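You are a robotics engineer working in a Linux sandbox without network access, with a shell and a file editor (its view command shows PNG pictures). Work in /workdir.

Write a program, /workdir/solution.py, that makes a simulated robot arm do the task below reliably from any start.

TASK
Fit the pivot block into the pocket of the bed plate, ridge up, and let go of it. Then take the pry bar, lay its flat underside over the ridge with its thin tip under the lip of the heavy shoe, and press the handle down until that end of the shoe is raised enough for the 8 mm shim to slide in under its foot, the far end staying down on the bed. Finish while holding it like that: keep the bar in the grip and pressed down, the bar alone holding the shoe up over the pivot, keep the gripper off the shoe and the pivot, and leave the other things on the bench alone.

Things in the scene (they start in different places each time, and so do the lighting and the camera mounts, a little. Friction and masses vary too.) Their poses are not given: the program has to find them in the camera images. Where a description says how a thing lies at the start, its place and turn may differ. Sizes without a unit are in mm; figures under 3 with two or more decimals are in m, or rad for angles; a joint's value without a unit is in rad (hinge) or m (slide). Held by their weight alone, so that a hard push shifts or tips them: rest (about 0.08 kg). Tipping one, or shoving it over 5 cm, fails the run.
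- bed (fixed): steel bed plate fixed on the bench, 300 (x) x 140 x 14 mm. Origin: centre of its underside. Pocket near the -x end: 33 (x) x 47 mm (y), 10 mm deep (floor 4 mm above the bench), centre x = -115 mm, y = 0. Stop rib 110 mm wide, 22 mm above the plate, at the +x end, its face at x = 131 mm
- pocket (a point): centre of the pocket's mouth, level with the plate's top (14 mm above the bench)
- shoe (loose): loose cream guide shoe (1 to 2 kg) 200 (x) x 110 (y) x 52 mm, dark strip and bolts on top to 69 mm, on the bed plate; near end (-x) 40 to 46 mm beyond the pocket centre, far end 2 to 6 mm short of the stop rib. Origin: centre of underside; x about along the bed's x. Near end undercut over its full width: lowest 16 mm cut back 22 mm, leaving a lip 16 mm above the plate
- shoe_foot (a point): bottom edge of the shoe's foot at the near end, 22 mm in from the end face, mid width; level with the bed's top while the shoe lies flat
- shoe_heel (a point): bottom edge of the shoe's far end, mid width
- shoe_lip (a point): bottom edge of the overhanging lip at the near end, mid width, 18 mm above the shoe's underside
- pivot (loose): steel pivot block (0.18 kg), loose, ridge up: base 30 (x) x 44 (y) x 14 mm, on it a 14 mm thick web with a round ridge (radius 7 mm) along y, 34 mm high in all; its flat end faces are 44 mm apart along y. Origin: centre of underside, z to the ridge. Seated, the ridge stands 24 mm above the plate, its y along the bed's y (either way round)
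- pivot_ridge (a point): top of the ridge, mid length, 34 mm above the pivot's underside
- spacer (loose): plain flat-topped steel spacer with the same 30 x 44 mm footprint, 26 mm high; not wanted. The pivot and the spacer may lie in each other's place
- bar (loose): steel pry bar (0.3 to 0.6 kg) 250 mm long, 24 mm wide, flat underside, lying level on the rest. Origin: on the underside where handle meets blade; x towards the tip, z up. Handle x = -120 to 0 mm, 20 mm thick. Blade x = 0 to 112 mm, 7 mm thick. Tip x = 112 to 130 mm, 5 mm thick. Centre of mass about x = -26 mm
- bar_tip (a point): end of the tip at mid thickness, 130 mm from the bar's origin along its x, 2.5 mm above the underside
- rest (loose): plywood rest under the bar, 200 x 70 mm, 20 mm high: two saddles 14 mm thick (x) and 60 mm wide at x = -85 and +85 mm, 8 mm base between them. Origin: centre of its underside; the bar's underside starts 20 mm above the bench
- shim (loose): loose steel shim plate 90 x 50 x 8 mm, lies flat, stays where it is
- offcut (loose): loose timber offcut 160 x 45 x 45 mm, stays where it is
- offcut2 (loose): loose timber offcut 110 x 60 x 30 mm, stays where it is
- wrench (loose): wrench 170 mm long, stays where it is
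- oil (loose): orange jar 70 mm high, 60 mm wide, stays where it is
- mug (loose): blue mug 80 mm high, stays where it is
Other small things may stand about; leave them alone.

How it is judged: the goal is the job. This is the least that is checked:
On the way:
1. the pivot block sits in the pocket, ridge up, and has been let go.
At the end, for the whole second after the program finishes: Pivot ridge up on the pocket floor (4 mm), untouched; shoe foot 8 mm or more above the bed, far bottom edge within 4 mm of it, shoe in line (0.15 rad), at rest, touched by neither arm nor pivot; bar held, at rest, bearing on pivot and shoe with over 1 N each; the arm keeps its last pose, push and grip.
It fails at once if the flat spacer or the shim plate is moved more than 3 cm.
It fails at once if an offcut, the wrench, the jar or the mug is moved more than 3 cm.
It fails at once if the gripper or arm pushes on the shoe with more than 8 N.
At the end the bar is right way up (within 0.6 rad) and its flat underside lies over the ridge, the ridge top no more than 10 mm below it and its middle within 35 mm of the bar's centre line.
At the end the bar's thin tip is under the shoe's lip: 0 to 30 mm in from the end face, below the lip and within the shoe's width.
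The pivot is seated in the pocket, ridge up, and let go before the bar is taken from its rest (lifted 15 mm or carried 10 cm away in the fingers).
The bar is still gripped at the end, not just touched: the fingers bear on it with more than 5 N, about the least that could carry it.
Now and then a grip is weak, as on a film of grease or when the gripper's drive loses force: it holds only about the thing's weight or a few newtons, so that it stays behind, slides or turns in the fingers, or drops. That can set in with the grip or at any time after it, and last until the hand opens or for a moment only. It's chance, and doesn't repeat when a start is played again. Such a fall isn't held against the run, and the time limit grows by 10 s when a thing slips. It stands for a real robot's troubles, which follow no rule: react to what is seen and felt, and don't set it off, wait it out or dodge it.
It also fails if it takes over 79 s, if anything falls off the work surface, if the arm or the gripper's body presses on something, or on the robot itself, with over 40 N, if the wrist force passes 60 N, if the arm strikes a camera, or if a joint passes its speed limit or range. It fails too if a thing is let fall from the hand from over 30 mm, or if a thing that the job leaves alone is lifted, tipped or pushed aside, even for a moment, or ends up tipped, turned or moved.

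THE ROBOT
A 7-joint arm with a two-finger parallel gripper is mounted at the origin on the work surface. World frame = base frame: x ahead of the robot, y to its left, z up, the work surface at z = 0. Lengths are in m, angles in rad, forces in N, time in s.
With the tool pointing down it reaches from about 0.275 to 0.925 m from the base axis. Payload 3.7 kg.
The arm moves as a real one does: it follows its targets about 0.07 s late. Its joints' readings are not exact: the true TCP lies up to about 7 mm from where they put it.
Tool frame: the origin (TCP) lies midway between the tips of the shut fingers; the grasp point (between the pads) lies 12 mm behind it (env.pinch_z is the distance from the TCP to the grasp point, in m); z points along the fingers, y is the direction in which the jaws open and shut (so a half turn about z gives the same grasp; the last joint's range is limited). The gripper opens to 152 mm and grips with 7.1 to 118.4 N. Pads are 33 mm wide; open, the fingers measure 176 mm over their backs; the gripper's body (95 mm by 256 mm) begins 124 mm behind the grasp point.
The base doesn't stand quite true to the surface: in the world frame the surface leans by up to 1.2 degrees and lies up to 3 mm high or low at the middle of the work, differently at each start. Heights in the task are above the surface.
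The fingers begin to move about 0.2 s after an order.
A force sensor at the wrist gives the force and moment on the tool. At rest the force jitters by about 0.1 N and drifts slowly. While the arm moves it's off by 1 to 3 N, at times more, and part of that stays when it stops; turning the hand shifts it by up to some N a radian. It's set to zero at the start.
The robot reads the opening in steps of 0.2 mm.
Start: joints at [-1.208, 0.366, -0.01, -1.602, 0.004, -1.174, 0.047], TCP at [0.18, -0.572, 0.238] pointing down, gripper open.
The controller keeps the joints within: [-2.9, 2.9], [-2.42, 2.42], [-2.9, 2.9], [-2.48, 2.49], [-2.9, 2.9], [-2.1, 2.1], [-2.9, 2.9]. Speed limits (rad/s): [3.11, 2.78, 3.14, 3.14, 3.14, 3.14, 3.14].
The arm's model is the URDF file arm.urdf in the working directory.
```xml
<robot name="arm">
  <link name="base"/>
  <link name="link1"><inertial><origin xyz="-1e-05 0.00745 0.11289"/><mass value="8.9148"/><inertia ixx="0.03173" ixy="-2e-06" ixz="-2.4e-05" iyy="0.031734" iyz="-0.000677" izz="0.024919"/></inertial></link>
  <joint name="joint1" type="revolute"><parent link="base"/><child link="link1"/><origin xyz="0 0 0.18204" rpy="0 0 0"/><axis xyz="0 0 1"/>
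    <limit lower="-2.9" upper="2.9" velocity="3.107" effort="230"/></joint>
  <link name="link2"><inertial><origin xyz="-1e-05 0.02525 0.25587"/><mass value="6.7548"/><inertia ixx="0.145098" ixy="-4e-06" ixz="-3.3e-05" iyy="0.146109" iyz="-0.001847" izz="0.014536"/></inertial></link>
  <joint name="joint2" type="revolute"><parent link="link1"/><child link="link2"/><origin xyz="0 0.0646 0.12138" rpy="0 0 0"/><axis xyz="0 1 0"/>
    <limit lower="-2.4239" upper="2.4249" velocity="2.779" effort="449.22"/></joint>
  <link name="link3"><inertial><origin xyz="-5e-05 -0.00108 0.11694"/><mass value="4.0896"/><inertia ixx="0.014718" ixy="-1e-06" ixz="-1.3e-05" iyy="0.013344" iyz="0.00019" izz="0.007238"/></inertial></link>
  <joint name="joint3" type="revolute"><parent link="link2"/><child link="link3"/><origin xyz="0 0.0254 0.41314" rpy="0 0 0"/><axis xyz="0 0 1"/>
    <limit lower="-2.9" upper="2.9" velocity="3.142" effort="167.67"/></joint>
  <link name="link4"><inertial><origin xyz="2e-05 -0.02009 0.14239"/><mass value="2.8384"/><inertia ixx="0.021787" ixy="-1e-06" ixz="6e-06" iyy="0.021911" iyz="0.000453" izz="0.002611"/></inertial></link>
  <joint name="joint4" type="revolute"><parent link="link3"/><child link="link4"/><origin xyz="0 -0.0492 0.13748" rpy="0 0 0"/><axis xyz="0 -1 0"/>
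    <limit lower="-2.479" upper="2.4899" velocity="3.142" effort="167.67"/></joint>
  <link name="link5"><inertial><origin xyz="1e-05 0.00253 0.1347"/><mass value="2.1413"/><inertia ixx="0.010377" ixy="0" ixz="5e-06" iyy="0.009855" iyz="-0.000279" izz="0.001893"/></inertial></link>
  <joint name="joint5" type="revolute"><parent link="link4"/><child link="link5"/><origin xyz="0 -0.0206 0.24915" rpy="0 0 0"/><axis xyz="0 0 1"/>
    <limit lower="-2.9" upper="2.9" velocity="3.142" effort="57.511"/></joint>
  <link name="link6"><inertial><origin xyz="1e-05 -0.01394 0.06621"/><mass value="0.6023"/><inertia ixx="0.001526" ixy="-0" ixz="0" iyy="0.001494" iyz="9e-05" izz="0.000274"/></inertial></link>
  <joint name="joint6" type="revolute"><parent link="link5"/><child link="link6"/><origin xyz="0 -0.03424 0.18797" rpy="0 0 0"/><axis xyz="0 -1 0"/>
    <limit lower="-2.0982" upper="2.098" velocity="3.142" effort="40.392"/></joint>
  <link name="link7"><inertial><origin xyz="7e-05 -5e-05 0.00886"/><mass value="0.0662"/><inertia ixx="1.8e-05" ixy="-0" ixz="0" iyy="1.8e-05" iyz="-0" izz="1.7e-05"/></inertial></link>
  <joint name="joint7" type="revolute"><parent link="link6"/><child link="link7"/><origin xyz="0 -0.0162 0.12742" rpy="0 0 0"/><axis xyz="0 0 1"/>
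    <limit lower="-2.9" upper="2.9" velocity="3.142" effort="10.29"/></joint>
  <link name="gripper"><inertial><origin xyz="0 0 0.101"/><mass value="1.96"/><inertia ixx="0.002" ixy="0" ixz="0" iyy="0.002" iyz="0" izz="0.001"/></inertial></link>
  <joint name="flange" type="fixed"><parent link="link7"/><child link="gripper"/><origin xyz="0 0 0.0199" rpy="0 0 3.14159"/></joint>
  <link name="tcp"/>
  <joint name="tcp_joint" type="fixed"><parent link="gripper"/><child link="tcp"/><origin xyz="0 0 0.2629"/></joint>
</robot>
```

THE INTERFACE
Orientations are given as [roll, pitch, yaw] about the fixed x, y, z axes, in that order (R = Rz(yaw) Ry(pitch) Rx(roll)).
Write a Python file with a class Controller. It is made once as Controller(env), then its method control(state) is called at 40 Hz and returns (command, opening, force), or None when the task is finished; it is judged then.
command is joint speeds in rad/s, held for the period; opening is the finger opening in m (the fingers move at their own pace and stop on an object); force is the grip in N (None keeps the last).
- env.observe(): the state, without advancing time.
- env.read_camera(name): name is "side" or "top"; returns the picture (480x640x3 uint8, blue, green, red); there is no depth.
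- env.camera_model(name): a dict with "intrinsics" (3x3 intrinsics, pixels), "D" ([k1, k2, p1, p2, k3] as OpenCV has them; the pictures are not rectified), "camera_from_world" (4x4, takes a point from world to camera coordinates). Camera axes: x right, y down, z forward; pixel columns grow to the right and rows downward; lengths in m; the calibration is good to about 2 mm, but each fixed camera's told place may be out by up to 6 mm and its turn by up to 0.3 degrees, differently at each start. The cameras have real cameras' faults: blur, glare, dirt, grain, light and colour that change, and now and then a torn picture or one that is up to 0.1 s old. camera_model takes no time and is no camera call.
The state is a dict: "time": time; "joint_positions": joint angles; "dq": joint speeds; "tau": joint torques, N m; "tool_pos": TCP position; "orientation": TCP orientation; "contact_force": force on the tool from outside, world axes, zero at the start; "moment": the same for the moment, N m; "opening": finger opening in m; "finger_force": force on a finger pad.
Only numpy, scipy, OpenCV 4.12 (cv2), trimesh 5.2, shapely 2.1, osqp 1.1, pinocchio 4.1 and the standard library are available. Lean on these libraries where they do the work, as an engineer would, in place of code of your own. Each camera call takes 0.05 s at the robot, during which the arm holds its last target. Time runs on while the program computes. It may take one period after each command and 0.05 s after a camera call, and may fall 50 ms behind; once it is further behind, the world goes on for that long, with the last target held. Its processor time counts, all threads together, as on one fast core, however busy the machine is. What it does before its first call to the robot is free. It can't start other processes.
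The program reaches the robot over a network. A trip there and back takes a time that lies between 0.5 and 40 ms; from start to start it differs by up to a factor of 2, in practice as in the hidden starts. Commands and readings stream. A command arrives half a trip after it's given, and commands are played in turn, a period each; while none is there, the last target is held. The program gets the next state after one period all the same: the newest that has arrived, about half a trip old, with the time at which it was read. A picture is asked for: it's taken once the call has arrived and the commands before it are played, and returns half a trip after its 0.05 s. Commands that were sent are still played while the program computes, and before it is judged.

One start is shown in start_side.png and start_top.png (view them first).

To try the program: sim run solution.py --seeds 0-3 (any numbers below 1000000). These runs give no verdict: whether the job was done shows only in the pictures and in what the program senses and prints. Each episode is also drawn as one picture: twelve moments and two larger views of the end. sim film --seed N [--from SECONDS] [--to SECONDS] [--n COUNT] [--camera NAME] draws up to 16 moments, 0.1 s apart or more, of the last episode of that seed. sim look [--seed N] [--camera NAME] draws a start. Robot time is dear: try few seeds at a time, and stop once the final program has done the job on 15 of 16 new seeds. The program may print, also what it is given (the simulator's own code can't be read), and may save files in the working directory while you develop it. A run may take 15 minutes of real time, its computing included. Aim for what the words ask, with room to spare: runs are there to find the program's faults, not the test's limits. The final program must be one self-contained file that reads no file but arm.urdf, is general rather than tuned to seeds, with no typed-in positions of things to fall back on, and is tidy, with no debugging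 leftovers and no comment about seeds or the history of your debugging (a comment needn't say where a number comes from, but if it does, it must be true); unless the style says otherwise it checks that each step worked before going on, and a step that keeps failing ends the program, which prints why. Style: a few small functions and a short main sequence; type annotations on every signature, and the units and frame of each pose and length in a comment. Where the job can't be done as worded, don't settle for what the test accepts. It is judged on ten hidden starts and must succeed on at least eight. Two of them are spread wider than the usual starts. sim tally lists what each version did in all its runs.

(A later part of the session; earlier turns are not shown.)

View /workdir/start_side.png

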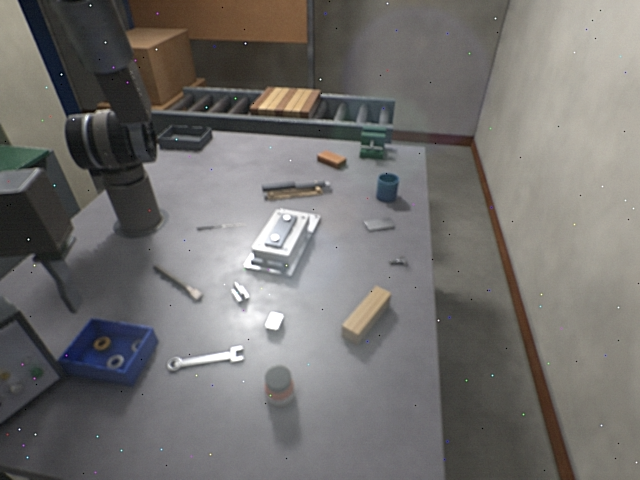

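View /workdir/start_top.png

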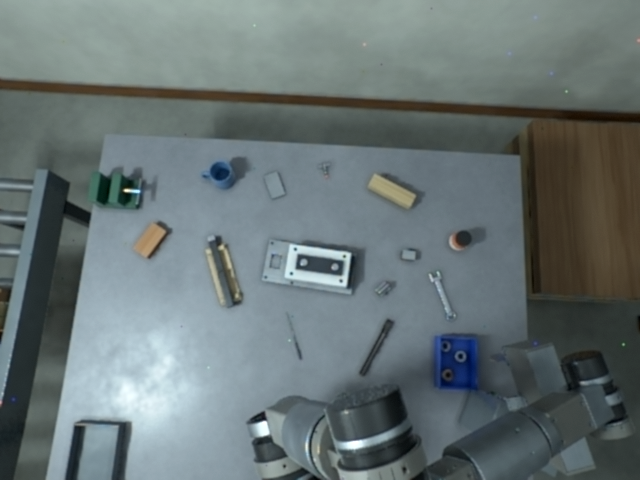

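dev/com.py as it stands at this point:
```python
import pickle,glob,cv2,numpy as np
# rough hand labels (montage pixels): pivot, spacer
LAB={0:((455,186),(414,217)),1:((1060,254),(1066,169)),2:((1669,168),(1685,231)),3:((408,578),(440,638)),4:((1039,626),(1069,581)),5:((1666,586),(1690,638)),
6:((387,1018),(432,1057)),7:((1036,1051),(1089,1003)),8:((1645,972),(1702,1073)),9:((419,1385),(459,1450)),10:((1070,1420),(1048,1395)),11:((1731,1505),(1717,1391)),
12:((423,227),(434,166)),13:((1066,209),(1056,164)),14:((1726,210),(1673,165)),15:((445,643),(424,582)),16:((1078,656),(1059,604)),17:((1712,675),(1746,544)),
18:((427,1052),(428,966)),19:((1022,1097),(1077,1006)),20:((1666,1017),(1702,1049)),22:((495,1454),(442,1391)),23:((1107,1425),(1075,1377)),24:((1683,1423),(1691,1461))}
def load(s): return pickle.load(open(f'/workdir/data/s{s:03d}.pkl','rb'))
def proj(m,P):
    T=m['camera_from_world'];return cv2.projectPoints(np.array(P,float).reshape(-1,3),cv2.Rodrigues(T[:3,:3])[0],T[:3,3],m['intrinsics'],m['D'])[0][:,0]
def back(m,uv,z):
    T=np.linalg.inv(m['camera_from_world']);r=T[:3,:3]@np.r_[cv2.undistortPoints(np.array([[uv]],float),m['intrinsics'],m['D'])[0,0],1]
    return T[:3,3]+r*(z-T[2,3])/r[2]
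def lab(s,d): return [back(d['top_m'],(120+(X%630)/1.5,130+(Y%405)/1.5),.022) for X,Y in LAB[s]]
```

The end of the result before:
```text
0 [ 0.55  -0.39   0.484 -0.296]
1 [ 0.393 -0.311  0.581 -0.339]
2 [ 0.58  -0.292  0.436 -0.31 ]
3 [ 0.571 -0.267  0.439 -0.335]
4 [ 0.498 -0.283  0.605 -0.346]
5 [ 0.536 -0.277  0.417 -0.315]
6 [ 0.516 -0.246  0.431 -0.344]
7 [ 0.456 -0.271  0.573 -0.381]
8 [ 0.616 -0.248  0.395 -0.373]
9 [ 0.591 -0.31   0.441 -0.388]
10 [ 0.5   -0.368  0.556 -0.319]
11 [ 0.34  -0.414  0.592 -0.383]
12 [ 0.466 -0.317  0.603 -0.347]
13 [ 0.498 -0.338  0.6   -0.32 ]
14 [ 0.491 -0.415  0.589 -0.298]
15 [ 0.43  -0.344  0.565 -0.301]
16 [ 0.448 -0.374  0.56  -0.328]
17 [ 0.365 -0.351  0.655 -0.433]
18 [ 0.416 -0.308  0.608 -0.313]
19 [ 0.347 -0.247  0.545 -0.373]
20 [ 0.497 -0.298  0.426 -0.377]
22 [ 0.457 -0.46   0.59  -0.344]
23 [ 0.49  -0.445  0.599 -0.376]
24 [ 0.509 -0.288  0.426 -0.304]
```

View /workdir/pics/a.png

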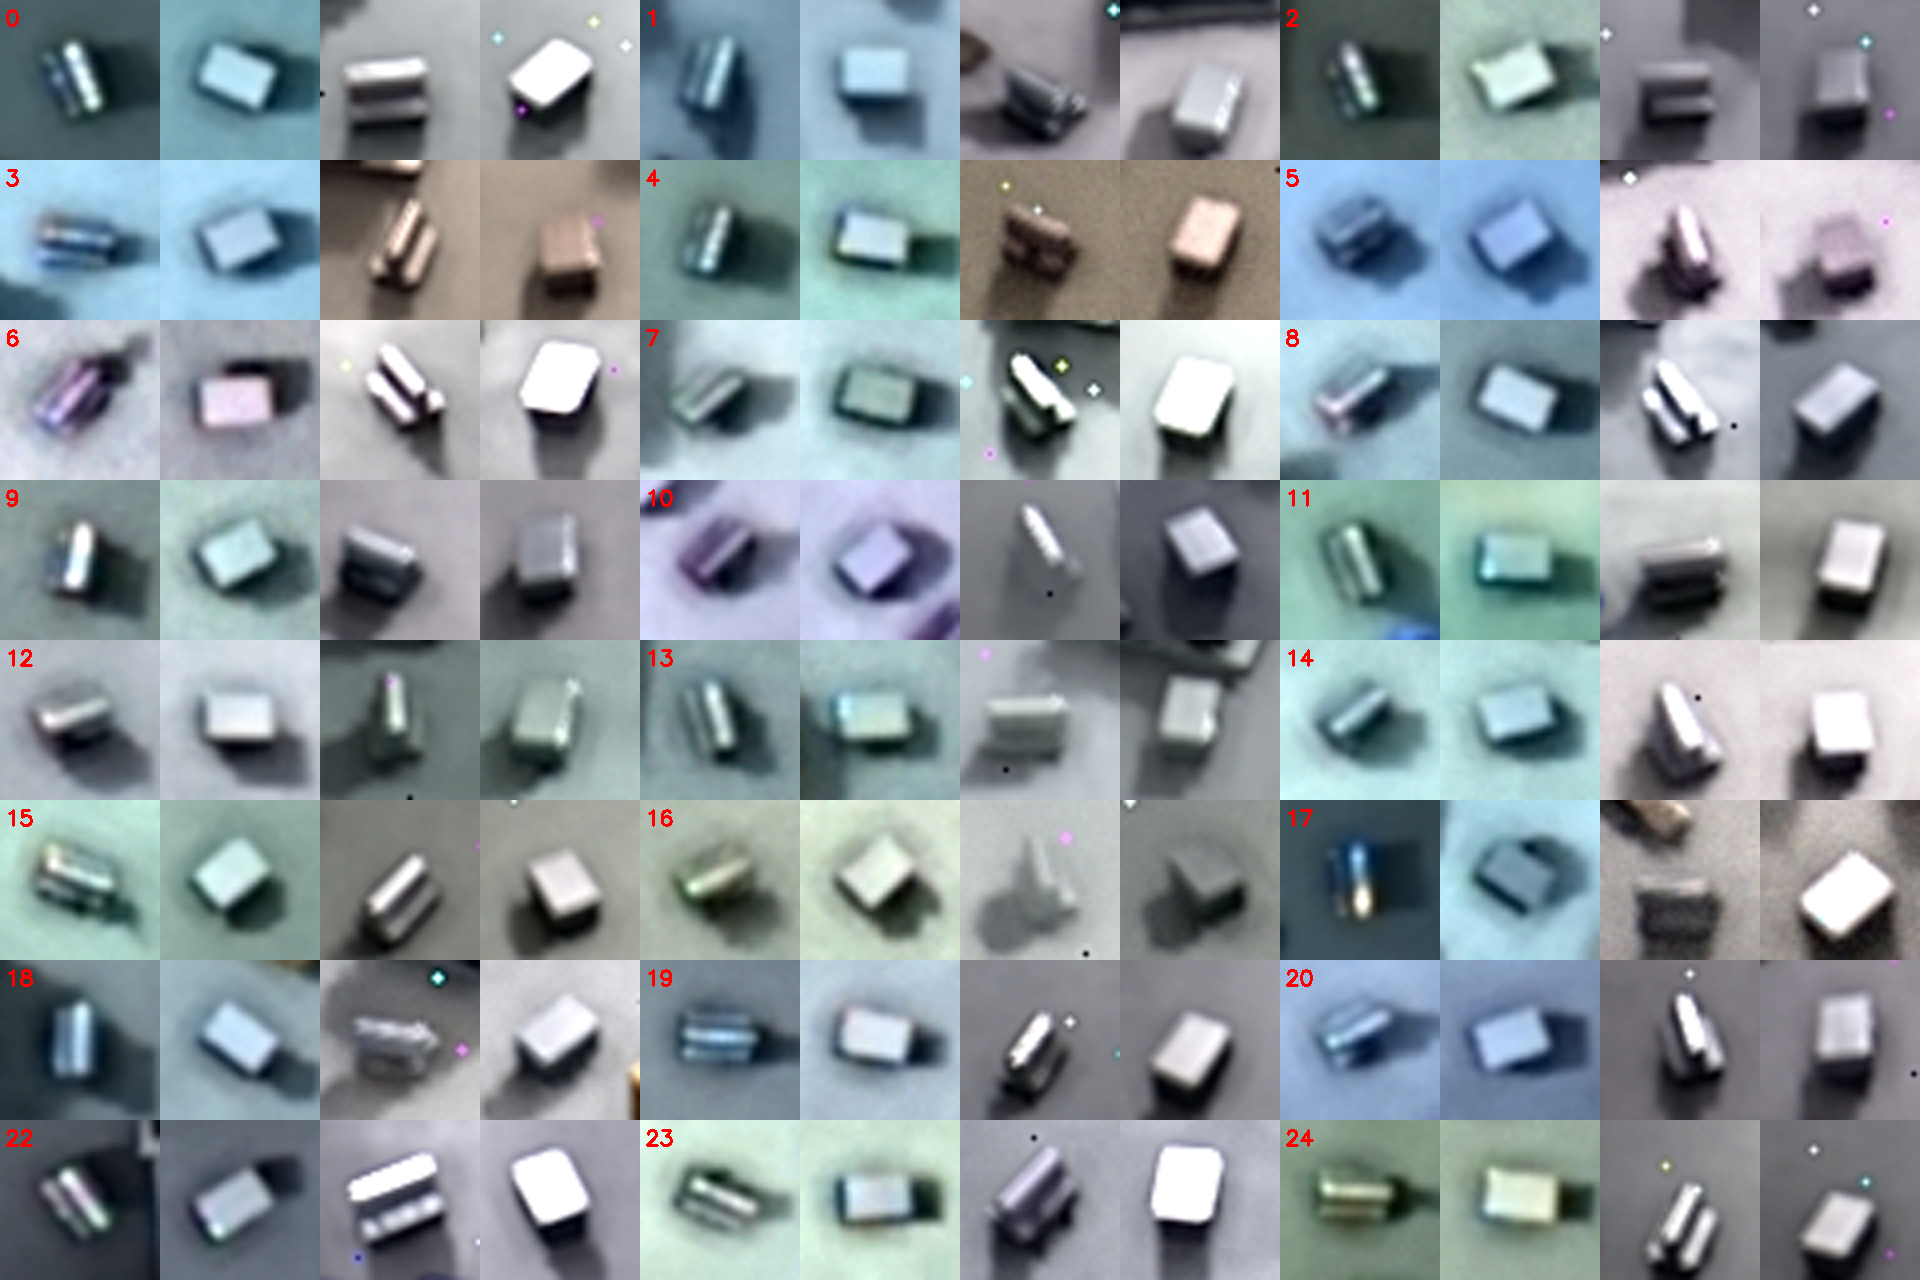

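```bash
cd /workdir; cat > dev/v4.py <<'E'
from com import *
def ortho(d,z,x0,x1,y0,y1,r=.001):
    im=np.median(np.array(d['top']),0).astype(np.float32)
    X,Y=np.meshgrid(np.arange(x1,x0,-r),np.arange(y1,y0,-r),indexing='ij')
    uv=proj(d['top_m'],np.stack([X,Y,0*X+z],-1)).reshape(*X.shape,2).astype(np.float32)
    return cv2.remap(im,uv,None,cv2.INTER_CUBIC)
T=[cv2.normalize(ortho(load(s),.02,.3,.8,-.25,.5,.0008),None,0,255,cv2.NORM_MINMAX).astype(np.uint8) for s in (20,24,14,5,17,9)]
cv2.imwrite('pics/a.png',np.vstack([np.hstack(T[i:i+2]) for i in range(0,6,2)]))
E
python3 dev/v4.py
```

View /workdir/pics/a.png

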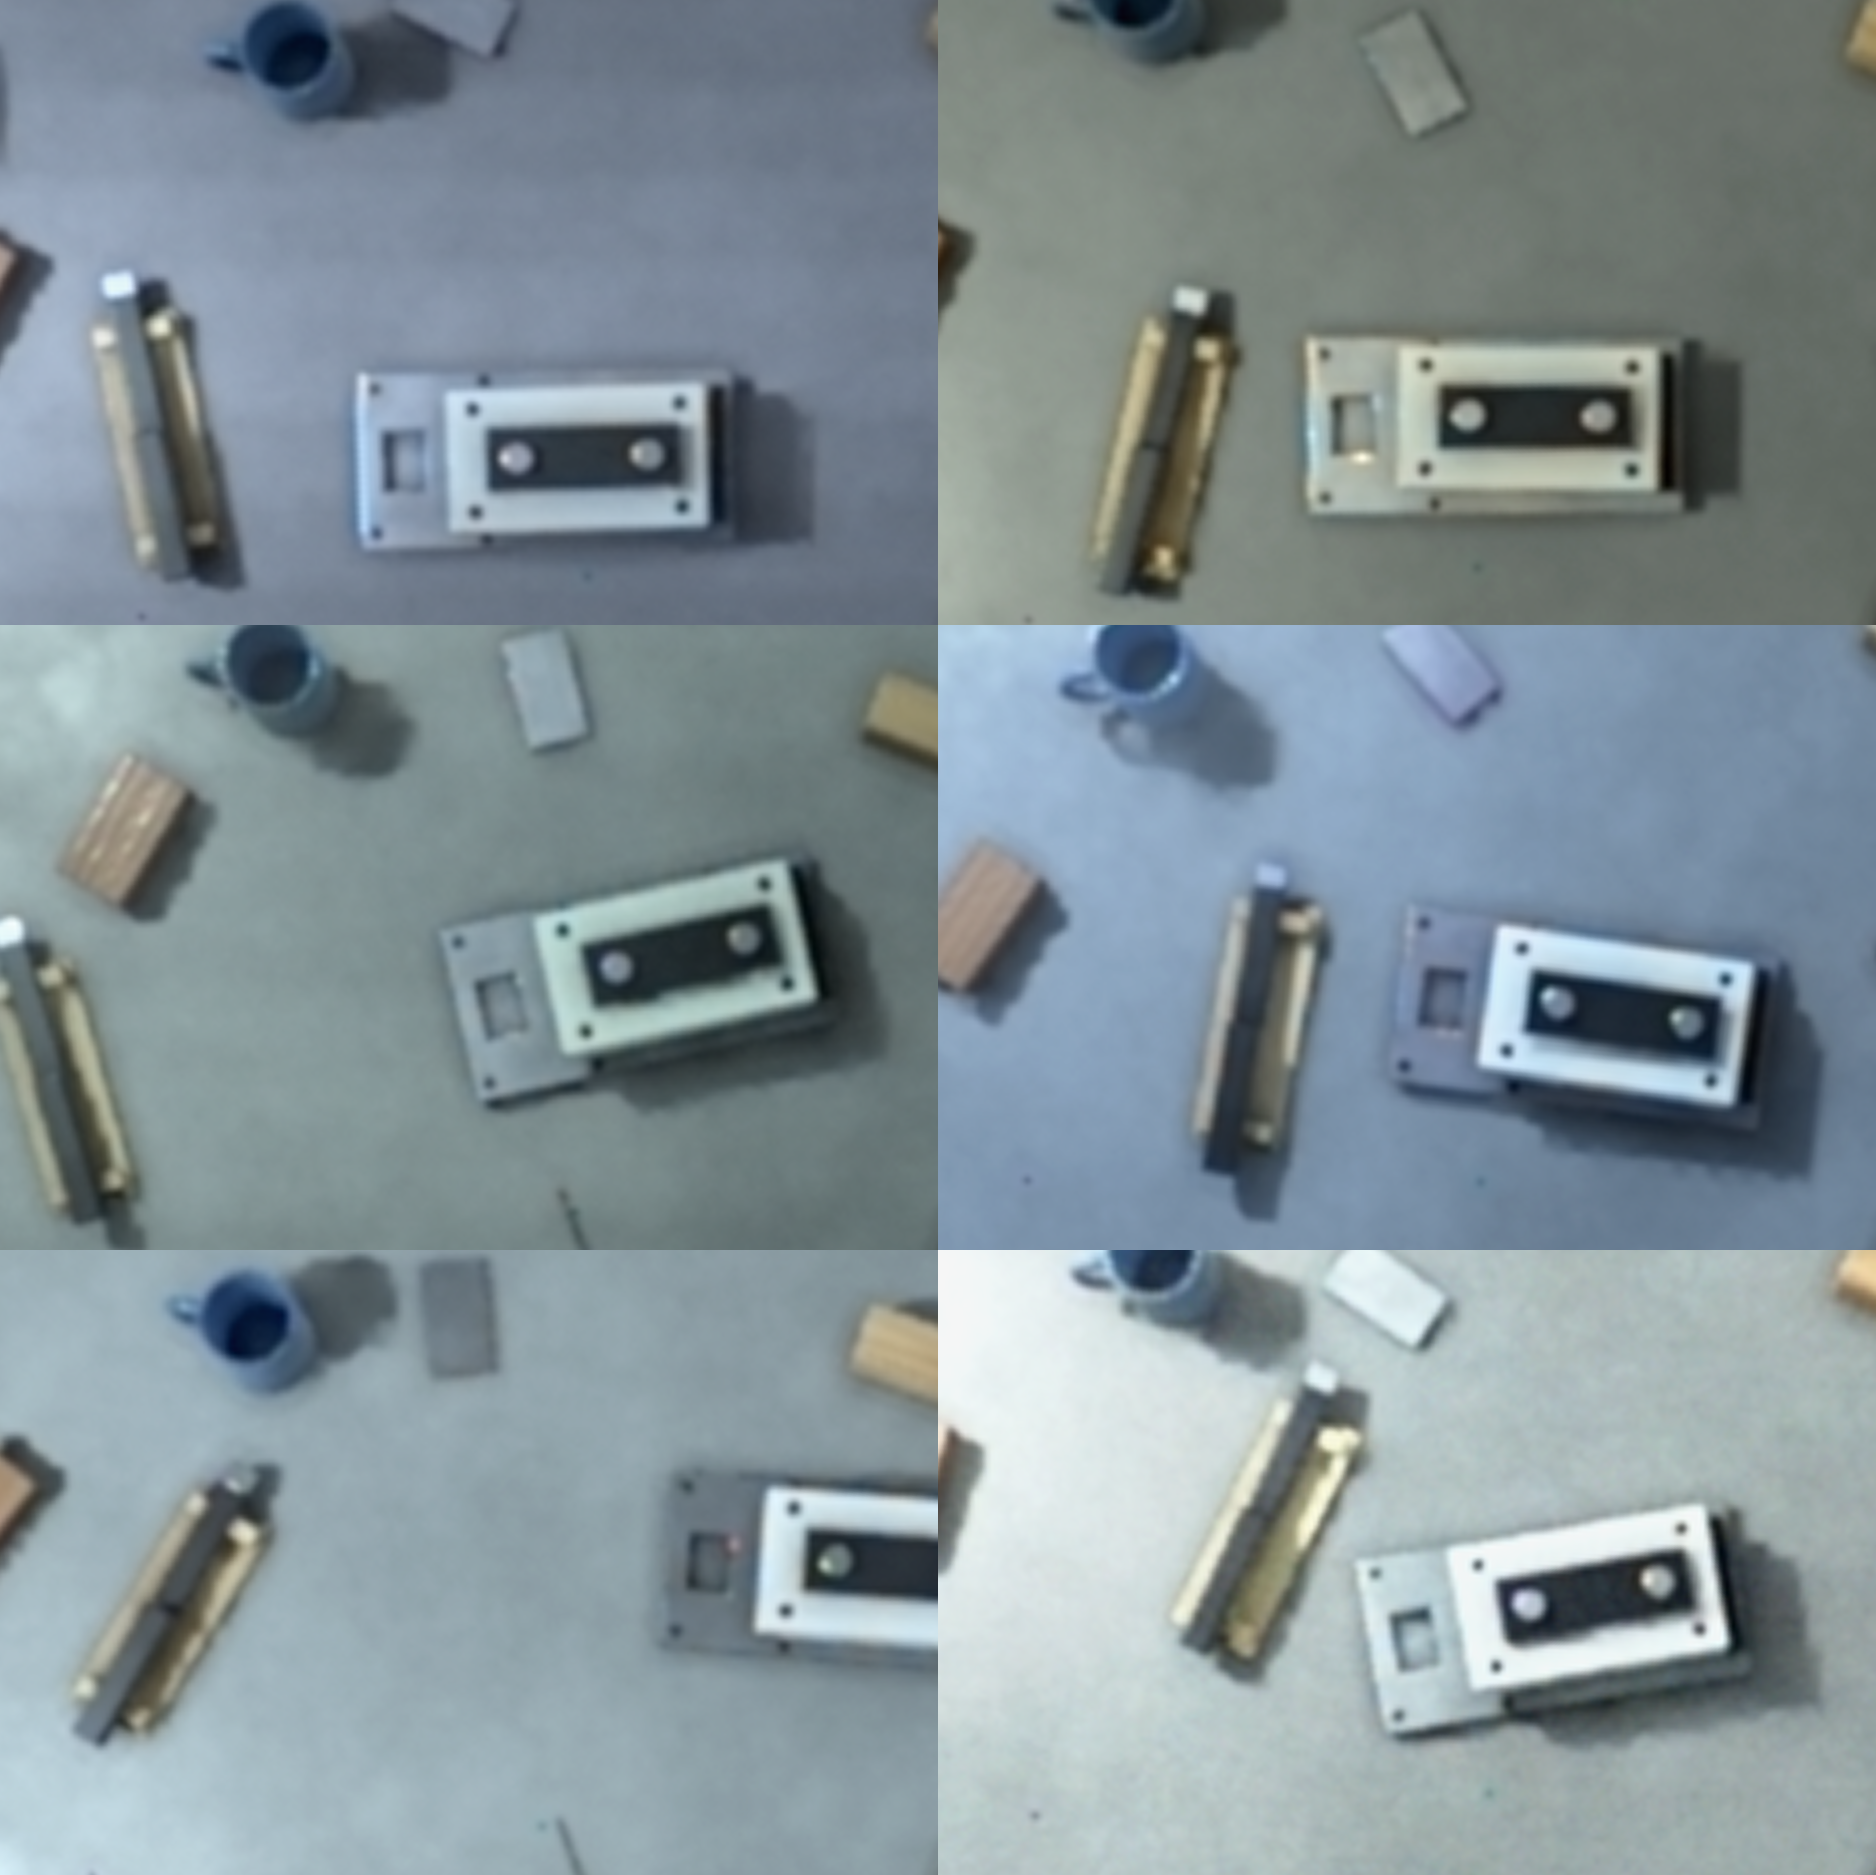

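```bash
cd /workdir; cat > dev/vis.py <<'E'
from __future__ import annotations
from dataclasses import dataclass
import cv2, numpy as np
from scipy.optimize import least_squares
from scipy.spatial.transform import Rotation
Array=np.ndarray
cv2.setNumThreads(1)
MM=1e-3
def rot(axis,a): return Rotation.from_euler(axis,a).as_matrix()
def rz(a):
    c,s=np.cos(a),np.sin(a); return np.array([[c,-s,0],[s,c,0],[0,0,1.]])

def prism(profile, half_width, y=0.):
    """faces (n,4,3) counter-clockwise seen from outside"""
    a,b=y-half_width,y+half_width
    faces=[[(x0,a,z0),(x1,a,z1),(x1,b,z1),(x0,b,z0)] for (x0,z0),(x1,z1) in zip(profile,profile[1:])]
    (x0,z0),(x1,_),z1=profile[0],profile[-1],max(z for _,z in profile)
    end=[(x0,z0),(x1,z0),(x1,z1),(x0,z1)]
    faces+=[[(x,a,z) for x,z in end],[(x,b,z) for x,z in end[::-1]]]
    return np.array(faces,float)*MM
def box(x0,x1,hw,z0,z1,y=0.): return prism([(x0,z0),(x0,z1),(x1,z1),(x1,z0)],hw,y)
def patch(x0,x1,hw,z,y=0.): return box(x0,x1,hw,z,z,y)[1:2]

PIVOT=[box(-15,15,22,0,14),prism([(-7,14),(-7,28),(-3,33),(3,33),(7,28),(7,14)],22)]
SPACER=[box(-15,15,22,0,26)]
SHOE=[box(-100,100,55,14,66),box(-75,75,24,66,76)]
REST=[box(-100,100,35,0,8),box(-92,-78,30,8,20),box(78,92,30,8,20)]
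BAR=[box(112,130,12,0,5),box(0,112,12,0,7),box(-120,0,12,0,20)]

class View:
    def __init__(s,image,model):
        s.image=image.astype(np.float32); s.K=model['intrinsics']; s.D=model['D']; s.T=model['camera_from_world']
        s.eye=np.linalg.inv(s.T)[:3,3]
    def project(s,P):
        c=P@s.T[:3,:3].T+s.T[:3,3]; x,y=c[...,0]/c[...,2],c[...,1]/c[...,2]
        k1,k2,p1,p2,k3=s.D; r=x*x+y*y; g=1+r*(k1+r*(k2+r*k3))
        u=x*g+2*p1*x*y+p2*(r+2*x*x); v=y*g+p1*(r+2*y*y)+2*p2*x*y
        return np.stack([s.K[0,0]*u+s.K[0,2],s.K[1,1]*v+s.K[1,2]],-1).astype(np.float32)
CELL=.003
GRID=np.stack(np.meshgrid(np.arange(.15,.95,CELL),np.arange(-.7,.7,CELL),indexing='xy'),-1)
def plan(view,z):
    uv=view.project(np.dstack([GRID,np.full(GRID.shape[:2],z)]))
    return cv2.remap(view.image,uv,None,cv2.INTER_CUBIC,borderMode=cv2.BORDER_REPLICATE)
def stamp(x0,x1,hw,yaw,radius):
    t=np.arange(-round(radius*MM/CELL),round(radius*MM/CELL)+1)*CELL/MM
    X,Y=np.meshgrid(t,t); u=X*np.cos(yaw)+Y*np.sin(yaw); v=-X*np.sin(yaw)+Y*np.cos(yaw)
    f=lambda d:.5+.5*np.tanh(d/3)
    return ((f(u-x0)-f(u-x1))*(f(v+hw)-f(v-hw))).astype(np.float32)
def peaks(scores,yaws,n,apart):
    best,arg=scores.max(0),scores.argmax(0); out=[]
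    best=best*(np.linalg.norm(GRID,axis=2)>.275)*(np.linalg.norm(GRID,axis=2)<.925)
    for _ in range(n):
        i=np.unravel_index(best.argmax(),best.shape)
        out.append(np.r_[GRID[i],yaws[arg[i]],best[i]])
        best=best*(np.linalg.norm(GRID-GRID[i],axis=2)>apart)
    return out
def F(im,k): return cv2.filter2D(im,-1,k)
def match(im,inner,outer,radius,floor,step=7.5):
    """contrast of the outer rectangle over the inner one, as correlation"""
    yaws=np.radians(np.arange(0,180,step)); S=[]
    for a in yaws:
        w=stamp(-outer[0],outer[0],outer[1],a,radius); t=-stamp(-inner[0],inner[0],inner[1],a,radius)
        w/=w.sum(); t-=(w*t).sum(); t/=np.sqrt((w*t*t).sum())
        S.append(F(im,w*t)/np.sqrt(np.maximum(F(im*im,w)-F(im,w)**2,0)+floor**2))
    return np.array(S),yaws

def cover(quads,pix,blur):
    """quads (n,4,2) px, pix (3,m) -> (n,m)"""
    e=np.roll(quads,-1,1)-quads
    n=np.stack([e[...,1],-e[...,0]],-1)/(np.linalg.norm(e,axis=2,keepdims=True)+1e-6)
    d=np.tanh(np.concatenate([n,-(n*quads).sum(2,keepdims=True)],2)/np.float32(blur)@pix)
    return np.maximum(d[:,0]+d[:,2],0)*np.maximum(d[:,1]+d[:,3],0)/4
def place(parts,pose,z=0.):
    R=rz(pose[2]); return [p@R.T+[pose[0],pose[1],z] for p in parts]
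def window(view,parts,margin):
    m=np.zeros((480,640),np.uint8)
    h=cv2.convexHull(np.round(view.project(np.concatenate(parts)).reshape(-1,2)).astype(np.int32))
    cv2.fillConvexPoly(m,h,1); cv2.polylines(m,[h],True,1,2*margin)
    v,u=np.nonzero(m); return np.array([u,v,np.ones_like(u)],np.float32)
def misfit(view,parts,pix,sun=None,blur=1.3,full=False):
    faces=np.concatenate(parts)
    c=cover(view.project(faces),pix,blur)
    layers=[np.vstack([(pix[:2]-pix[:2].mean(1,keepdims=True))/50,pix[2:]])]
    if sun is not None:
        sh=faces+faces[...,2:]*np.r_[sun,-1]
        layers[0]=np.vstack([layers[0],np.minimum(cover(view.project(sh),pix,blur).sum(0),1)])
    clear=1; out=[]
    for k in np.split(c,np.cumsum([len(p) for p in parts])[:-1])[::-1]:
        out.append(k*clear); clear=clear*np.maximum(1-k.sum(0),0)
    A=np.vstack(out+[layers[0]*clear]).astype(float)
    b=view.image[pix[1].astype(int),pix[0].astype(int)].astype(float); b=b-b.mean(0)
    x=np.linalg.solve(A@A.T+.03*np.eye(len(A)),A@b)
    r=b-A.T@x
    if full: return r,b,x
    return r.ravel()
def fit(view,build,start,steps,margin=5,iters=8):
    pix=window(view,build(start)[0],margin); steps=np.array(steps)
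    def f(d):
        parts,sun=build(start+d*steps); return misfit(view,parts,pix,sun)
    def jac(d):
        r=f(d); return np.array([(f(d+.05*e)-r)/.05 for e in np.eye(len(d))]).T
    s=least_squares(f,np.zeros(len(start)),jac,max_nfev=iters,xtol=1e-2,ftol=1e-3)
    return start+s.x*steps,np.mean(s.fun**2),pix
E
cat > dev/t1.py <<'E'
from com import *
from vis import *
import time
def views(d): return [View(np.median(np.array(d[c][:5]),0),d[c+'_m']) for c in('top','side')]
if __name__=='__main__':
  for s in LAB:
    d=load(s);top,side=views(d);t=time.process_time()
    g=np.log(plan(top,.07).mean(2)+10)
    P=peaks(*match(g,(75,24),(100,55),115,.1),2,.1)
    im=np.log(plan(top,.03)+10)
    g=im.mean(2)+1.*(im[...,2]-im[...,0])
    B=peaks(*match(g,(116,12),(110,24),120,.1,5),3,.1)
    print(s,np.round(P[0],3),P[1][3].round(2),[np.round(b,2).tolist() for b in B],round(time.process_time()-t,2))
E
export OPENBLAS_NUM_THREADS=1; python3 dev/t1.py
```

```text
0 [0.411 0.374 2.749 0.757] 0.74 [[0.26, -0.25, 2.71, 0.69], [0.18, -0.54, 0.0, 0.66], [0.72, -0.03, 1.31, 0.64]] 1.84
1 [ 0.528 -0.148  1.833  0.82 ] 0.74 [[0.49, 0.27, 0.17, 0.82], [0.24, -0.23, 2.71, 0.72], [0.15, -0.54, 0.0, 0.67]] 1.78
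2 [ 0.648 -0.067  1.309  0.885] 0.75 [[0.52, 0.3, 2.62, 0.72], [0.58, -0.03, 1.31, 0.65], [0.26, -0.24, 2.71, 0.64]] 1.83
3 [ 0.486 -0.073  1.571  0.839] 0.78 [[0.15, -0.55, 0.0, 0.71], [0.42, -0.07, 1.66, 0.67], [0.43, 0.36, 2.62, 0.65]] 1.66
4 [0.507 0.038 1.309 0.848] 0.72 [[0.52, 0.31, 2.97, 0.69], [0.15, -0.54, 0.0, 0.68], [0.58, 0.04, 1.31, 0.65]] 1.83
5 [ 0.483 -0.046  1.44   0.849] 0.72 [[0.48, 0.25, 2.97, 0.77], [0.15, -0.54, 0.0, 0.73], [0.25, -0.24, 2.71, 0.71]] 1.85
6 [0.624 0.023 1.44  0.808] 0.78 [[0.25, -0.25, 2.71, 0.77], [0.37, 0.3, 0.35, 0.74], [0.18, -0.55, 0.0, 0.66]] 1.63
7 [ 0.474 -0.064  1.44   0.849] 0.72 [[0.15, -0.54, 0.0, 0.76], [0.53, 0.26, 2.71, 0.75], [0.25, -0.25, 2.71, 0.65]] 1.73
8 [ 0.498 -0.055  1.702  0.822] 0.79 [[0.25, -0.25, 2.71, 0.67], [0.47, 0.35, 0.44, 0.65], [0.15, -0.55, 0.0, 0.63]] 1.86
9 [ 0.516 -0.022  1.702  0.832] 0.76 [[0.58, 0.24, 2.71, 0.79], [0.26, -0.24, 2.71, 0.64], [0.15, -0.54, 0.0, 0.61]] 1.73
10 [ 0.549 -0.061  1.309  0.846] 0.73 [[0.51, 0.32, 2.97, 0.68], [0.48, -0.04, 1.4, 0.65], [0.62, -0.07, 1.4, 0.65]] 1.87
11 [0.501 0.026 1.309 0.8  ] 0.72 [[0.38, 0.25, 0.52, 0.64], [0.15, -0.55, 0.0, 0.63], [0.26, -0.25, 2.71, 0.59]] 1.83
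12 [ 0.426 -0.1    1.309  0.784] 0.73 [[0.52, 0.25, 2.97, 0.78], [0.72, -0.34, 1.05, 0.66], [0.15, -0.54, 0.0, 0.64]] 1.76
13 [ 0.579 -0.136  1.44   0.835] 0.75 [[0.26, -0.25, 2.71, 0.73], [0.17, -0.54, 0.0, 0.68], [0.5, -0.15, 1.4, 0.61]] 1.77
14 [ 0.528 -0.04   1.833  0.825] 0.78 [[0.25, -0.24, 2.71, 0.75], [0.15, -0.54, 0.0, 0.68], [0.46, -0.05, 1.83, 0.61]] 1.73
15 [ 0.453 -0.019  1.309  0.822] 0.75 [[0.38, 0.43, 0.0, 0.73], [0.25, -0.24, 2.71, 0.72], [0.38, -0.02, 1.22, 0.67]] 1.84
16 [ 0.594 -0.052  1.44   0.848] 0.75 [[0.25, -0.25, 2.71, 0.74], [0.51, 0.26, 3.05, 0.69], [0.53, -0.04, 1.48, 0.68]] 1.79
17 [ 0.54  -0.208  1.44   0.846] 0.73 [[0.24, -0.24, 2.71, 0.76], [0.47, -0.2, 1.48, 0.72], [0.5, 0.37, 2.62, 0.72]] 1.72
18 [ 0.465 -0.121  1.309  0.828] 0.72 [[0.42, 0.28, 3.05, 0.68], [0.4, -0.1, 1.31, 0.68], [0.54, -0.13, 1.31, 0.6]] 1.66
19 [ 0.555 -0.034  1.309  0.863] 0.74 [[0.18, -0.54, 0.0, 0.7], [0.47, 0.37, 2.88, 0.6], [0.63, -0.04, 1.31, 0.59]] 1.7
20 [0.429 0.035 1.571 0.844] 0.78 [[0.15, -0.56, 0.0, 0.65], [0.36, 0.04, 1.66, 0.64], [0.26, -0.26, 2.71, 0.6]] 1.8
22 [ 0.597 -0.043  1.702  0.824] 0.7 [[0.49, 0.35, 2.79, 0.81], [0.68, -0.04, 1.66, 0.69], [0.24, -0.24, 2.71, 0.63]] 1.69
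23 [ 0.681 -0.115  1.309  0.856] 0.72 [[0.15, -0.55, 0.0, 0.74], [0.26, -0.25, 2.71, 0.7], [0.5, 0.32, 2.79, 0.69]] 1.85
24 [0.462 0.023 1.571 0.843] 0.71 [[0.18, -0.53, 0.0, 0.71], [0.25, -0.24, 2.71, 0.69], [0.43, 0.32, 2.88, 0.68]] 1.92
```

```bash
cd /workdir; python3 - <<'E'
s=open('dev/vis.py').read()
a=s.index('CELL=.003');b=s.index('def cover')
s=s[:a]+'''CELL=.003
PAD=45
GRID=np.stack(np.meshgrid(np.arange(.1,.93,CELL),np.arange(-.72,.72,CELL),indexing='ij'),-1)
def plan(view,z):
    uv=view.project(np.dstack([GRID,np.full(GRID.shape[:2],z)]))
    return np.log(cv2.remap(view.image,uv,None,cv2.INTER_LINEAR,borderMode=cv2.BORDER_REPLICATE)+10)
def sweep(image,score,step,stride,count,apart):
    h,w=image.shape; padded=np.pad(image,PAD,'edge'); yaws=np.radians(np.arange(0,180,step)); maps=[]
    for yaw in yaws:
        R=rz(yaw)[:2,:2]
        def at(xs,ys):
            o=np.round(np.array([(x,y) for x in xs for y in ys])@R.T*MM/CELL).astype(int)+PAD
            a=np.array([padded[i:i+h:stride,j:j+w:stride] for i,j in o])
            return a.reshape(len(xs),len(ys),*a.shape[1:])
        maps.append(score(at))
    G=GRID[::stride,::stride]; best,arg=np.max(maps,0),np.argmax(maps,0); out=[]
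    r=np.linalg.norm(G,axis=2); best[(r<.275)|(r>.925)]=-np.inf
    for _ in range(count):
        i=np.unravel_index(best.argmax(),best.shape)
        out.append(np.r_[G[i],yaws[arg[i]],best[i]])
        best[np.linalg.norm(G-G[i],axis=2)<apart]=-np.inf
    return out
def shoe_score(at):
    rim=np.minimum(at([-45,0,45],[-40,40]).min((0,1)),at([-88,88],[0]).min((0,1)))
    return rim-at([-25,0,25],[-12,12]).mean((0,1))
def stripe_score(at):
    a=at(range(-90,91,20),[-21,0,21]); a=a.reshape(2,5,*a.shape[1:]).mean(1)
    return (np.minimum(a[:,0],a[:,2])-a[:,1]).min(0)
def ridge_score(at):
    a=at([-6,0,6],[-36,-30,-15,-9,-3,3,9,15,30,36]); c=2*a[1]-a[0]-a[2]
    return np.minimum(c[2:5].mean(0),c[5:8].mean(0))-np.abs(c[[0,1,8,9]]).mean(0)*1.5-np.abs(a[0,2:8].mean(0)-a[2,2:8].mean(0))*.3

'''+s[b:]
open('dev/vis.py','w').write(s)
E
cat > dev/t1.py <<'E'
from com import *
from vis import *
import time
def views(d): return [View(np.median(np.array(d[c][:5]),0),d[c+'_m']) for c in('top','side')]
if __name__=='__main__':
  for s in LAB:
    d=load(s);top,side=views(d);t=time.process_time()
    P=sweep(plan(top,.07).mean(2),shoe_score,6,2,2,.1)
    im=plan(top,.03)
    B=sweep(cv2.GaussianBlur(im[...,2]-im[...,0],(0,0),1),stripe_score,4,2,2,.1);t1=time.process_time()
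    V=sweep(im.mean(2),ridge_score,15,1,20,.04);pv=lab(s,d)[0]
    r=[i for i,v in enumerate(V) if np.linalg.norm(v[:2]-pv[:2])<.02]
    print(s,np.round(P[0],2),P[1][3].round(2),B[0].round(2),B[1][3].round(2),r,[V[i].round(2) for i in r],V[5][3].round(2),round(t1-t,2),round(time.process_time()-t1,2))
E
export OPENBLAS_NUM_THREADS=1; python3 dev/t1.py
```

```text
0 [ 0.19 -0.47  0.1   0.71] 0.66 [ 0.24 -0.54  3.07  0.37] 0.29 [0] [array([ 0.55, -0.39,  1.83,  0.88])] 0.34 0.13 0.17
1 [ 0.53 -0.16  1.88  0.86] 0.5 [ 0.24 -0.53  0.    0.26] 0.22 [2] [array([ 0.4 , -0.31,  1.31,  0.45])] 0.31 0.13 0.2
2 [ 0.65 -0.07  1.47  1.42] 1.22 [ 0.24 -0.54  0.    0.36] 0.25 [0] [array([ 0.58, -0.29,  1.83,  0.86])] 0.42 0.16 0.2
3 [0.74 0.29 0.94 0.93] 0.92 [ 0.23 -0.55  0.    0.48] 0.32 [12] [array([ 0.57, -0.27,  2.88,  0.3 ])] 0.39 0.14 0.21
4 [0.68 0.6  0.   1.  ] 0.96 [ 0.23 -0.54  0.    0.39] 0.21 [1] [array([ 0.49, -0.28,  1.31,  0.63])] 0.36 0.13 0.27
5 [ 0.48 -0.05  1.47  1.2 ] 0.56 [ 0.24 -0.54  0.    0.35] 0.24 [] [] 0.35 0.17 0.25
6 [0.63 0.02 1.47 1.35] 0.78 [ 0.24 -0.55  0.    0.45] 0.41 [] [] 0.25 0.16 0.25
7 [ 0.47 -0.07  1.68  1.1 ] 0.91 [ 0.24 -0.55  0.    0.42] 0.34 [5] [array([ 0.45, -0.27,  0.79,  0.44])] 0.44 0.16 0.22
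8 [ 0.5  -0.06  1.88  1.18] 0.91 [ 0.22 -0.47  2.58  0.4 ] 0.23 [14] [array([ 0.62, -0.25,  0.79,  0.27])] 0.38 0.15 0.22
9 [ 0.51 -0.02  1.78  1.1 ] 0.59 [ 0.24 -0.55  0.    0.28] 0.23 [1] [array([ 0.59, -0.31,  1.31,  0.4 ])] 0.3 0.16 0.24
10 [ 0.55 -0.07  1.26  0.99] 0.8 [ 0.24 -0.54  3.07  0.33] 0.25 [6] [array([ 0.5 , -0.37,  0.79,  0.36])] 0.38 0.16 0.24
11 [0.5  0.02 1.26 0.67] 0.55 [0.38 0.25 0.49 0.16] 0.14 [1] [array([ 0.34, -0.41,  2.09,  0.3 ])] 0.23 0.18 0.3
12 [ 0.42 -0.1   1.47  1.06] 1.0 [ 0.24 -0.54  3.07  0.39] 0.28 [5] [array([ 0.47, -0.31,  0.26,  0.37])] 0.37 0.14 0.24
13 [ 0.58 -0.14  1.57  0.93] 0.48 [ 0.24 -0.55  0.    0.29] 0.26 [1] [array([ 0.5 , -0.34,  1.83,  0.47])] 0.37 0.14 0.22
14 [ 0.53 -0.04  1.78  1.12] 0.6 [ 0.23 -0.54  0.    0.35] 0.25 [8] [array([ 0.49, -0.41,  0.79,  0.31])] 0.32 0.16 0.23
15 [ 0.45 -0.02  1.47  1.06] 0.76 [ 0.24 -0.54  0.    0.35] 0.28 [] [] 0.35 0.17 0.22
16 [ 0.59 -0.05  1.36  1.22] 0.75 [ 0.24 -0.55  0.    0.37] 0.31 [6] [array([ 0.45, -0.37,  0.52,  0.31])] 0.35 0.16 0.23
17 [ 0.54 -0.21  1.36  1.24] 0.81 [ 0.23 -0.53  0.    0.42] 0.38 [0] [array([ 0.36, -0.35,  1.83,  0.75])] 0.35 0.17 0.21
18 [ 0.47 -0.13  1.47  0.89] 0.75 [ 0.24 -0.53  0.    0.35] 0.31 [2] [array([ 0.42, -0.31,  1.57,  0.42])] 0.41 0.16 0.21
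19 [ 0.56 -0.04  1.47  1.03] 0.88 [ 0.24 -0.53  0.    0.37] 0.31 [7] [array([ 0.35, -0.24,  0.  ,  0.33])] 0.36 0.16 0.21
20 [0.43 0.03 1.78 1.13] 0.82 [ 0.24 -0.55  0.    0.39] 0.22 [15] [array([ 0.5 , -0.3 ,  0.52,  0.27])] 0.36 0.19 0.27
22 [ 0.6  -0.05  1.57  1.03] 0.62 [ 0.15 -0.49  1.54  0.46] 0.35 [0] [array([ 0.46, -0.46,  2.36,  0.68])] 0.34 0.14 0.23
23 [ 0.68 -0.12  1.36  1.06] 0.85 [ 0.15 -0.48  1.54  0.33] 0.26 [1] [array([ 0.49, -0.44,  2.88,  0.44])] 0.3 0.17 0.25
24 [0.46 0.02 1.47 1.35] 1.02 [ 0.23 -0.53  3.07  0.38] 0.27 [6] [array([ 0.51, -0.28,  0.  ,  0.36])] 0.43 0.15 0.22
```

```bash
cd /workdir; python3 - <<'E'
s=open('dev/vis.py').read()
a=s.index('def shoe_score');b=s.index('def cover')
s=s[:a]+'''def shoe_score(at):
    rim=np.minimum(at([-55,0,55],[-42,42]).min((0,1)),at([-88,88],[-15,15]).min((0,1)))
    return rim-at([-60,-25,0,25,60],[-15,15]).mean(0).max(0)+np.minimum(rim-at([-60,0,60],[-85,85]).mean((0,1)),0)
def stripe_score(at):
    a=at(range(-90,91,20),[-21,0,21]); a=a.reshape(2,5,*a.shape[1:]).mean(1)
    return (np.minimum(a[:,0],a[:,2])-a[:,1]).min(0)
def streaks(g,count):
    fine=g-cv2.GaussianBlur(g,(0,0),1.5)
    gx,gy=np.gradient(fine); r=np.hypot(*np.mgrid[-15:16,-15:16])*CELL
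    mean=lambda a,k: cv2.filter2D(a,-1,k/k.sum())
    disc=np.exp(-(r/.016)**2); ring=((r>.031)&(r<.045))*1.
    J=mean(gx*gx-gy*gy,disc)+1j*mean(2*gx*gy,disc)
    best=np.sqrt(np.abs(J))/(mean(np.hypot(gx,gy),ring)+.003); out=[];G=GRID;arg=np.angle(J)/2
    r=np.linalg.norm(G,axis=2); best[(r<.275)|(r>.925)]=-np.inf
    for _ in range(count):
        i=np.unravel_index(best.argmax(),best.shape)
        out.append(np.r_[G[i],arg[i],best[i]])
        best[np.linalg.norm(G-G[i],axis=2)<.04]=-np.inf
    return out

'''+s[b:]
open('dev/vis.py','w').write(s)
E
cat > dev/t1.py <<'E'
from com import *
from vis import *
import time
def views(d): return [View(np.median(np.array(d[c][:5]),0),d[c+'_m']) for c in('top','side')]
def yellow(im):
    y=(im[...,2]+im[...,1])/2-im[...,0]; return cv2.GaussianBlur(np.maximum(y-np.median(y),0),(0,0),1)
if __name__=='__main__':
  for s in LAB:
    d=load(s);top,side=views(d);t=time.process_time()
    P=sweep(plan(top,.07).mean(2),shoe_score,6,2,2,.1)
    im=plan(top,.03)
    B=sweep(yellow(im),stripe_score,4,2,2,.1);t1=time.process_time()
    V=streaks(im.mean(2),20);pv=lab(s,d)[0]
    r=[i for i,v in enumerate(V) if np.linalg.norm(v[:2]-pv[:2])<.02]
    print(s,np.round(P[0],2),P[1][3].round(2),B[0].round(2),B[1][3].round(2),r,[V[i].round(2) for i in r],V[5][3].round(2),round(t1-t,2),round(time.process_time()-t1,2))
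E
export OPENBLAS_NUM_THREADS=1; python3 dev/t1.py
```

```text
0 [ 0.64 -0.02  1.36  0.66] 0.25 [0.45 0.38 2.58 0.11] 0.01 [0] [array([ 0.55, -0.39, -1.22,  8.14])] 3.53 0.15 0.13
1 [ 0.53 -0.15  1.88  0.82] 0.23 [0.47 0.26 0.14 0.18] 0.01 [2] [array([ 0.39, -0.31,  1.19,  4.8 ])] 4.03 0.13 0.11
2 [ 0.65 -0.07  1.36  1.36] 0.66 [0.56 0.28 2.58 0.1 ] 0.03 [1] [array([ 0.58, -0.29, -1.25,  6.29])] 3.55 0.16 0.15
3 [ 0.48 -0.08  1.57  0.9 ] 0.65 [0.44 0.36 2.58 0.16] 0.02 [2] [array([ 0.57, -0.26, -0.14,  4.15])] 3.45 0.17 0.13
4 [0.51 0.04 1.36 0.92] 0.72 [0.51 0.32 2.93 0.09] 0.03 [1] [array([ 0.5 , -0.28,  1.24,  6.16])] 3.44 0.17 0.14
5 [ 0.48 -0.05  1.36  1.16] 0.29 [0.48 0.25 2.93 0.14] 0.02 [17] [array([ 0.54, -0.28,  0.49,  2.61])] 3.51 0.22 0.15
6 [0.63 0.02 1.57 1.21] 0.34 [0.38 0.31 0.35 0.2 ] 0.02 [3] [array([ 0.51, -0.25,  0.84,  3.39])] 3.22 0.21 0.14
7 [ 0.47 -0.07  1.36  1.14] 0.54 [0.55 0.26 2.65 0.1 ] 0.02 [2] [array([ 0.45, -0.27,  0.74,  4.5 ])] 3.65 0.12 0.14
8 [ 0.5  -0.06  1.78  1.08] 0.57 [0.5  0.37 0.49 0.18] 0.03 [4] [array([ 0.62, -0.25,  0.68,  3.75])] 3.43 0.16 0.14
9 [ 0.52 -0.02  1.78  1.11] 0.35 [0.58 0.25 2.65 0.08] 0.01 [3] [array([ 0.59, -0.31,  1.25,  3.88])] 3.42 0.17 0.14
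10 [ 0.55 -0.07  1.36  1.01] 0.57 [0.51 0.33 2.93 0.13] 0.03 [2] [array([ 0.49, -0.37,  0.76,  3.79])] 3.55 0.14 0.11
11 [0.5  0.02 1.26 0.62] 0.43 [0.38 0.25 0.49 0.12] 0.01 [1] [array([ 0.34, -0.41, -1.11,  4.63])] 3.31 0.14 0.11
12 [ 0.42 -0.1   1.36  0.93] 0.27 [0.54 0.25 3.   0.09] 0.02 [6] [array([ 0.47, -0.31,  0.31,  3.23])] 3.35 0.13 0.09
13 [ 0.58 -0.14  1.36  0.9 ] 0.3 [0.45 0.32 2.93 0.09] 0.02 [1] [array([ 0.5 , -0.34, -1.28,  4.26])] 2.87 0.15 0.12
14 [ 0.53 -0.04  1.88  1.11] 0.39 [0.44 0.46 0.28 0.11] 0.01 [2] [array([ 0.49, -0.41,  0.7 ,  3.54])] 3.15 0.14 0.12
15 [ 0.45 -0.02  1.26  1.1 ] 0.32 [0.37 0.43 0.   0.12] 0.01 [1] [array([ 0.42, -0.34, -0.48,  4.33])] 3.83 0.16 0.12
16 [ 0.6  -0.05  1.47  1.22] 0.25 [0.53 0.26 3.07 0.1 ] 0.01 [5] [array([ 0.45, -0.37,  0.52,  3.19])] 3.19 0.15 0.12
17 [ 0.54 -0.21  1.47  1.19] 0.37 [0.51 0.37 2.58 0.15] 0.02 [0] [array([ 0.36, -0.35, -1.53,  9.  ])] 4.74 0.16 0.12
18 [ 0.47 -0.13  1.26  0.84] 0.37 [0.4  0.28 3.07 0.12] 0.01 [7] [array([ 0.42, -0.31,  1.54,  3.65])] 3.77 0.2 0.13
19 [ 0.56 -0.04  1.36  0.96] 0.63 [0.5  0.37 2.86 0.1 ] 0.01 [6] [array([ 0.35, -0.25, -0.09,  4.06])] 4.43 0.12 0.1
20 [0.43 0.03 1.57 0.97] 0.52 [0.45 0.38 0.21 0.15] 0.02 [1] [array([ 0.5 , -0.3 ,  0.5 ,  4.75])] 3.45 0.13 0.12
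22 [ 0.6  -0.05  1.68  0.98] 0.33 [0.49 0.35 2.79 0.16] 0.02 [0] [array([ 0.45, -0.46, -0.88,  6.59])] 3.72 0.18 0.12
23 [ 0.68 -0.12  1.26  1.02] 0.44 [0.51 0.32 2.65 0.15] 0.01 [1] [array([ 0.49, -0.44, -0.44,  6.1 ])] 3.38 0.14 0.12
24 [0.46 0.02 1.57 1.29] 0.69 [0.45 0.32 2.86 0.13] 0.03 [10] [array([ 0.51, -0.28, -0.05,  3.8 ])] 4.77 0.15 0.12
```

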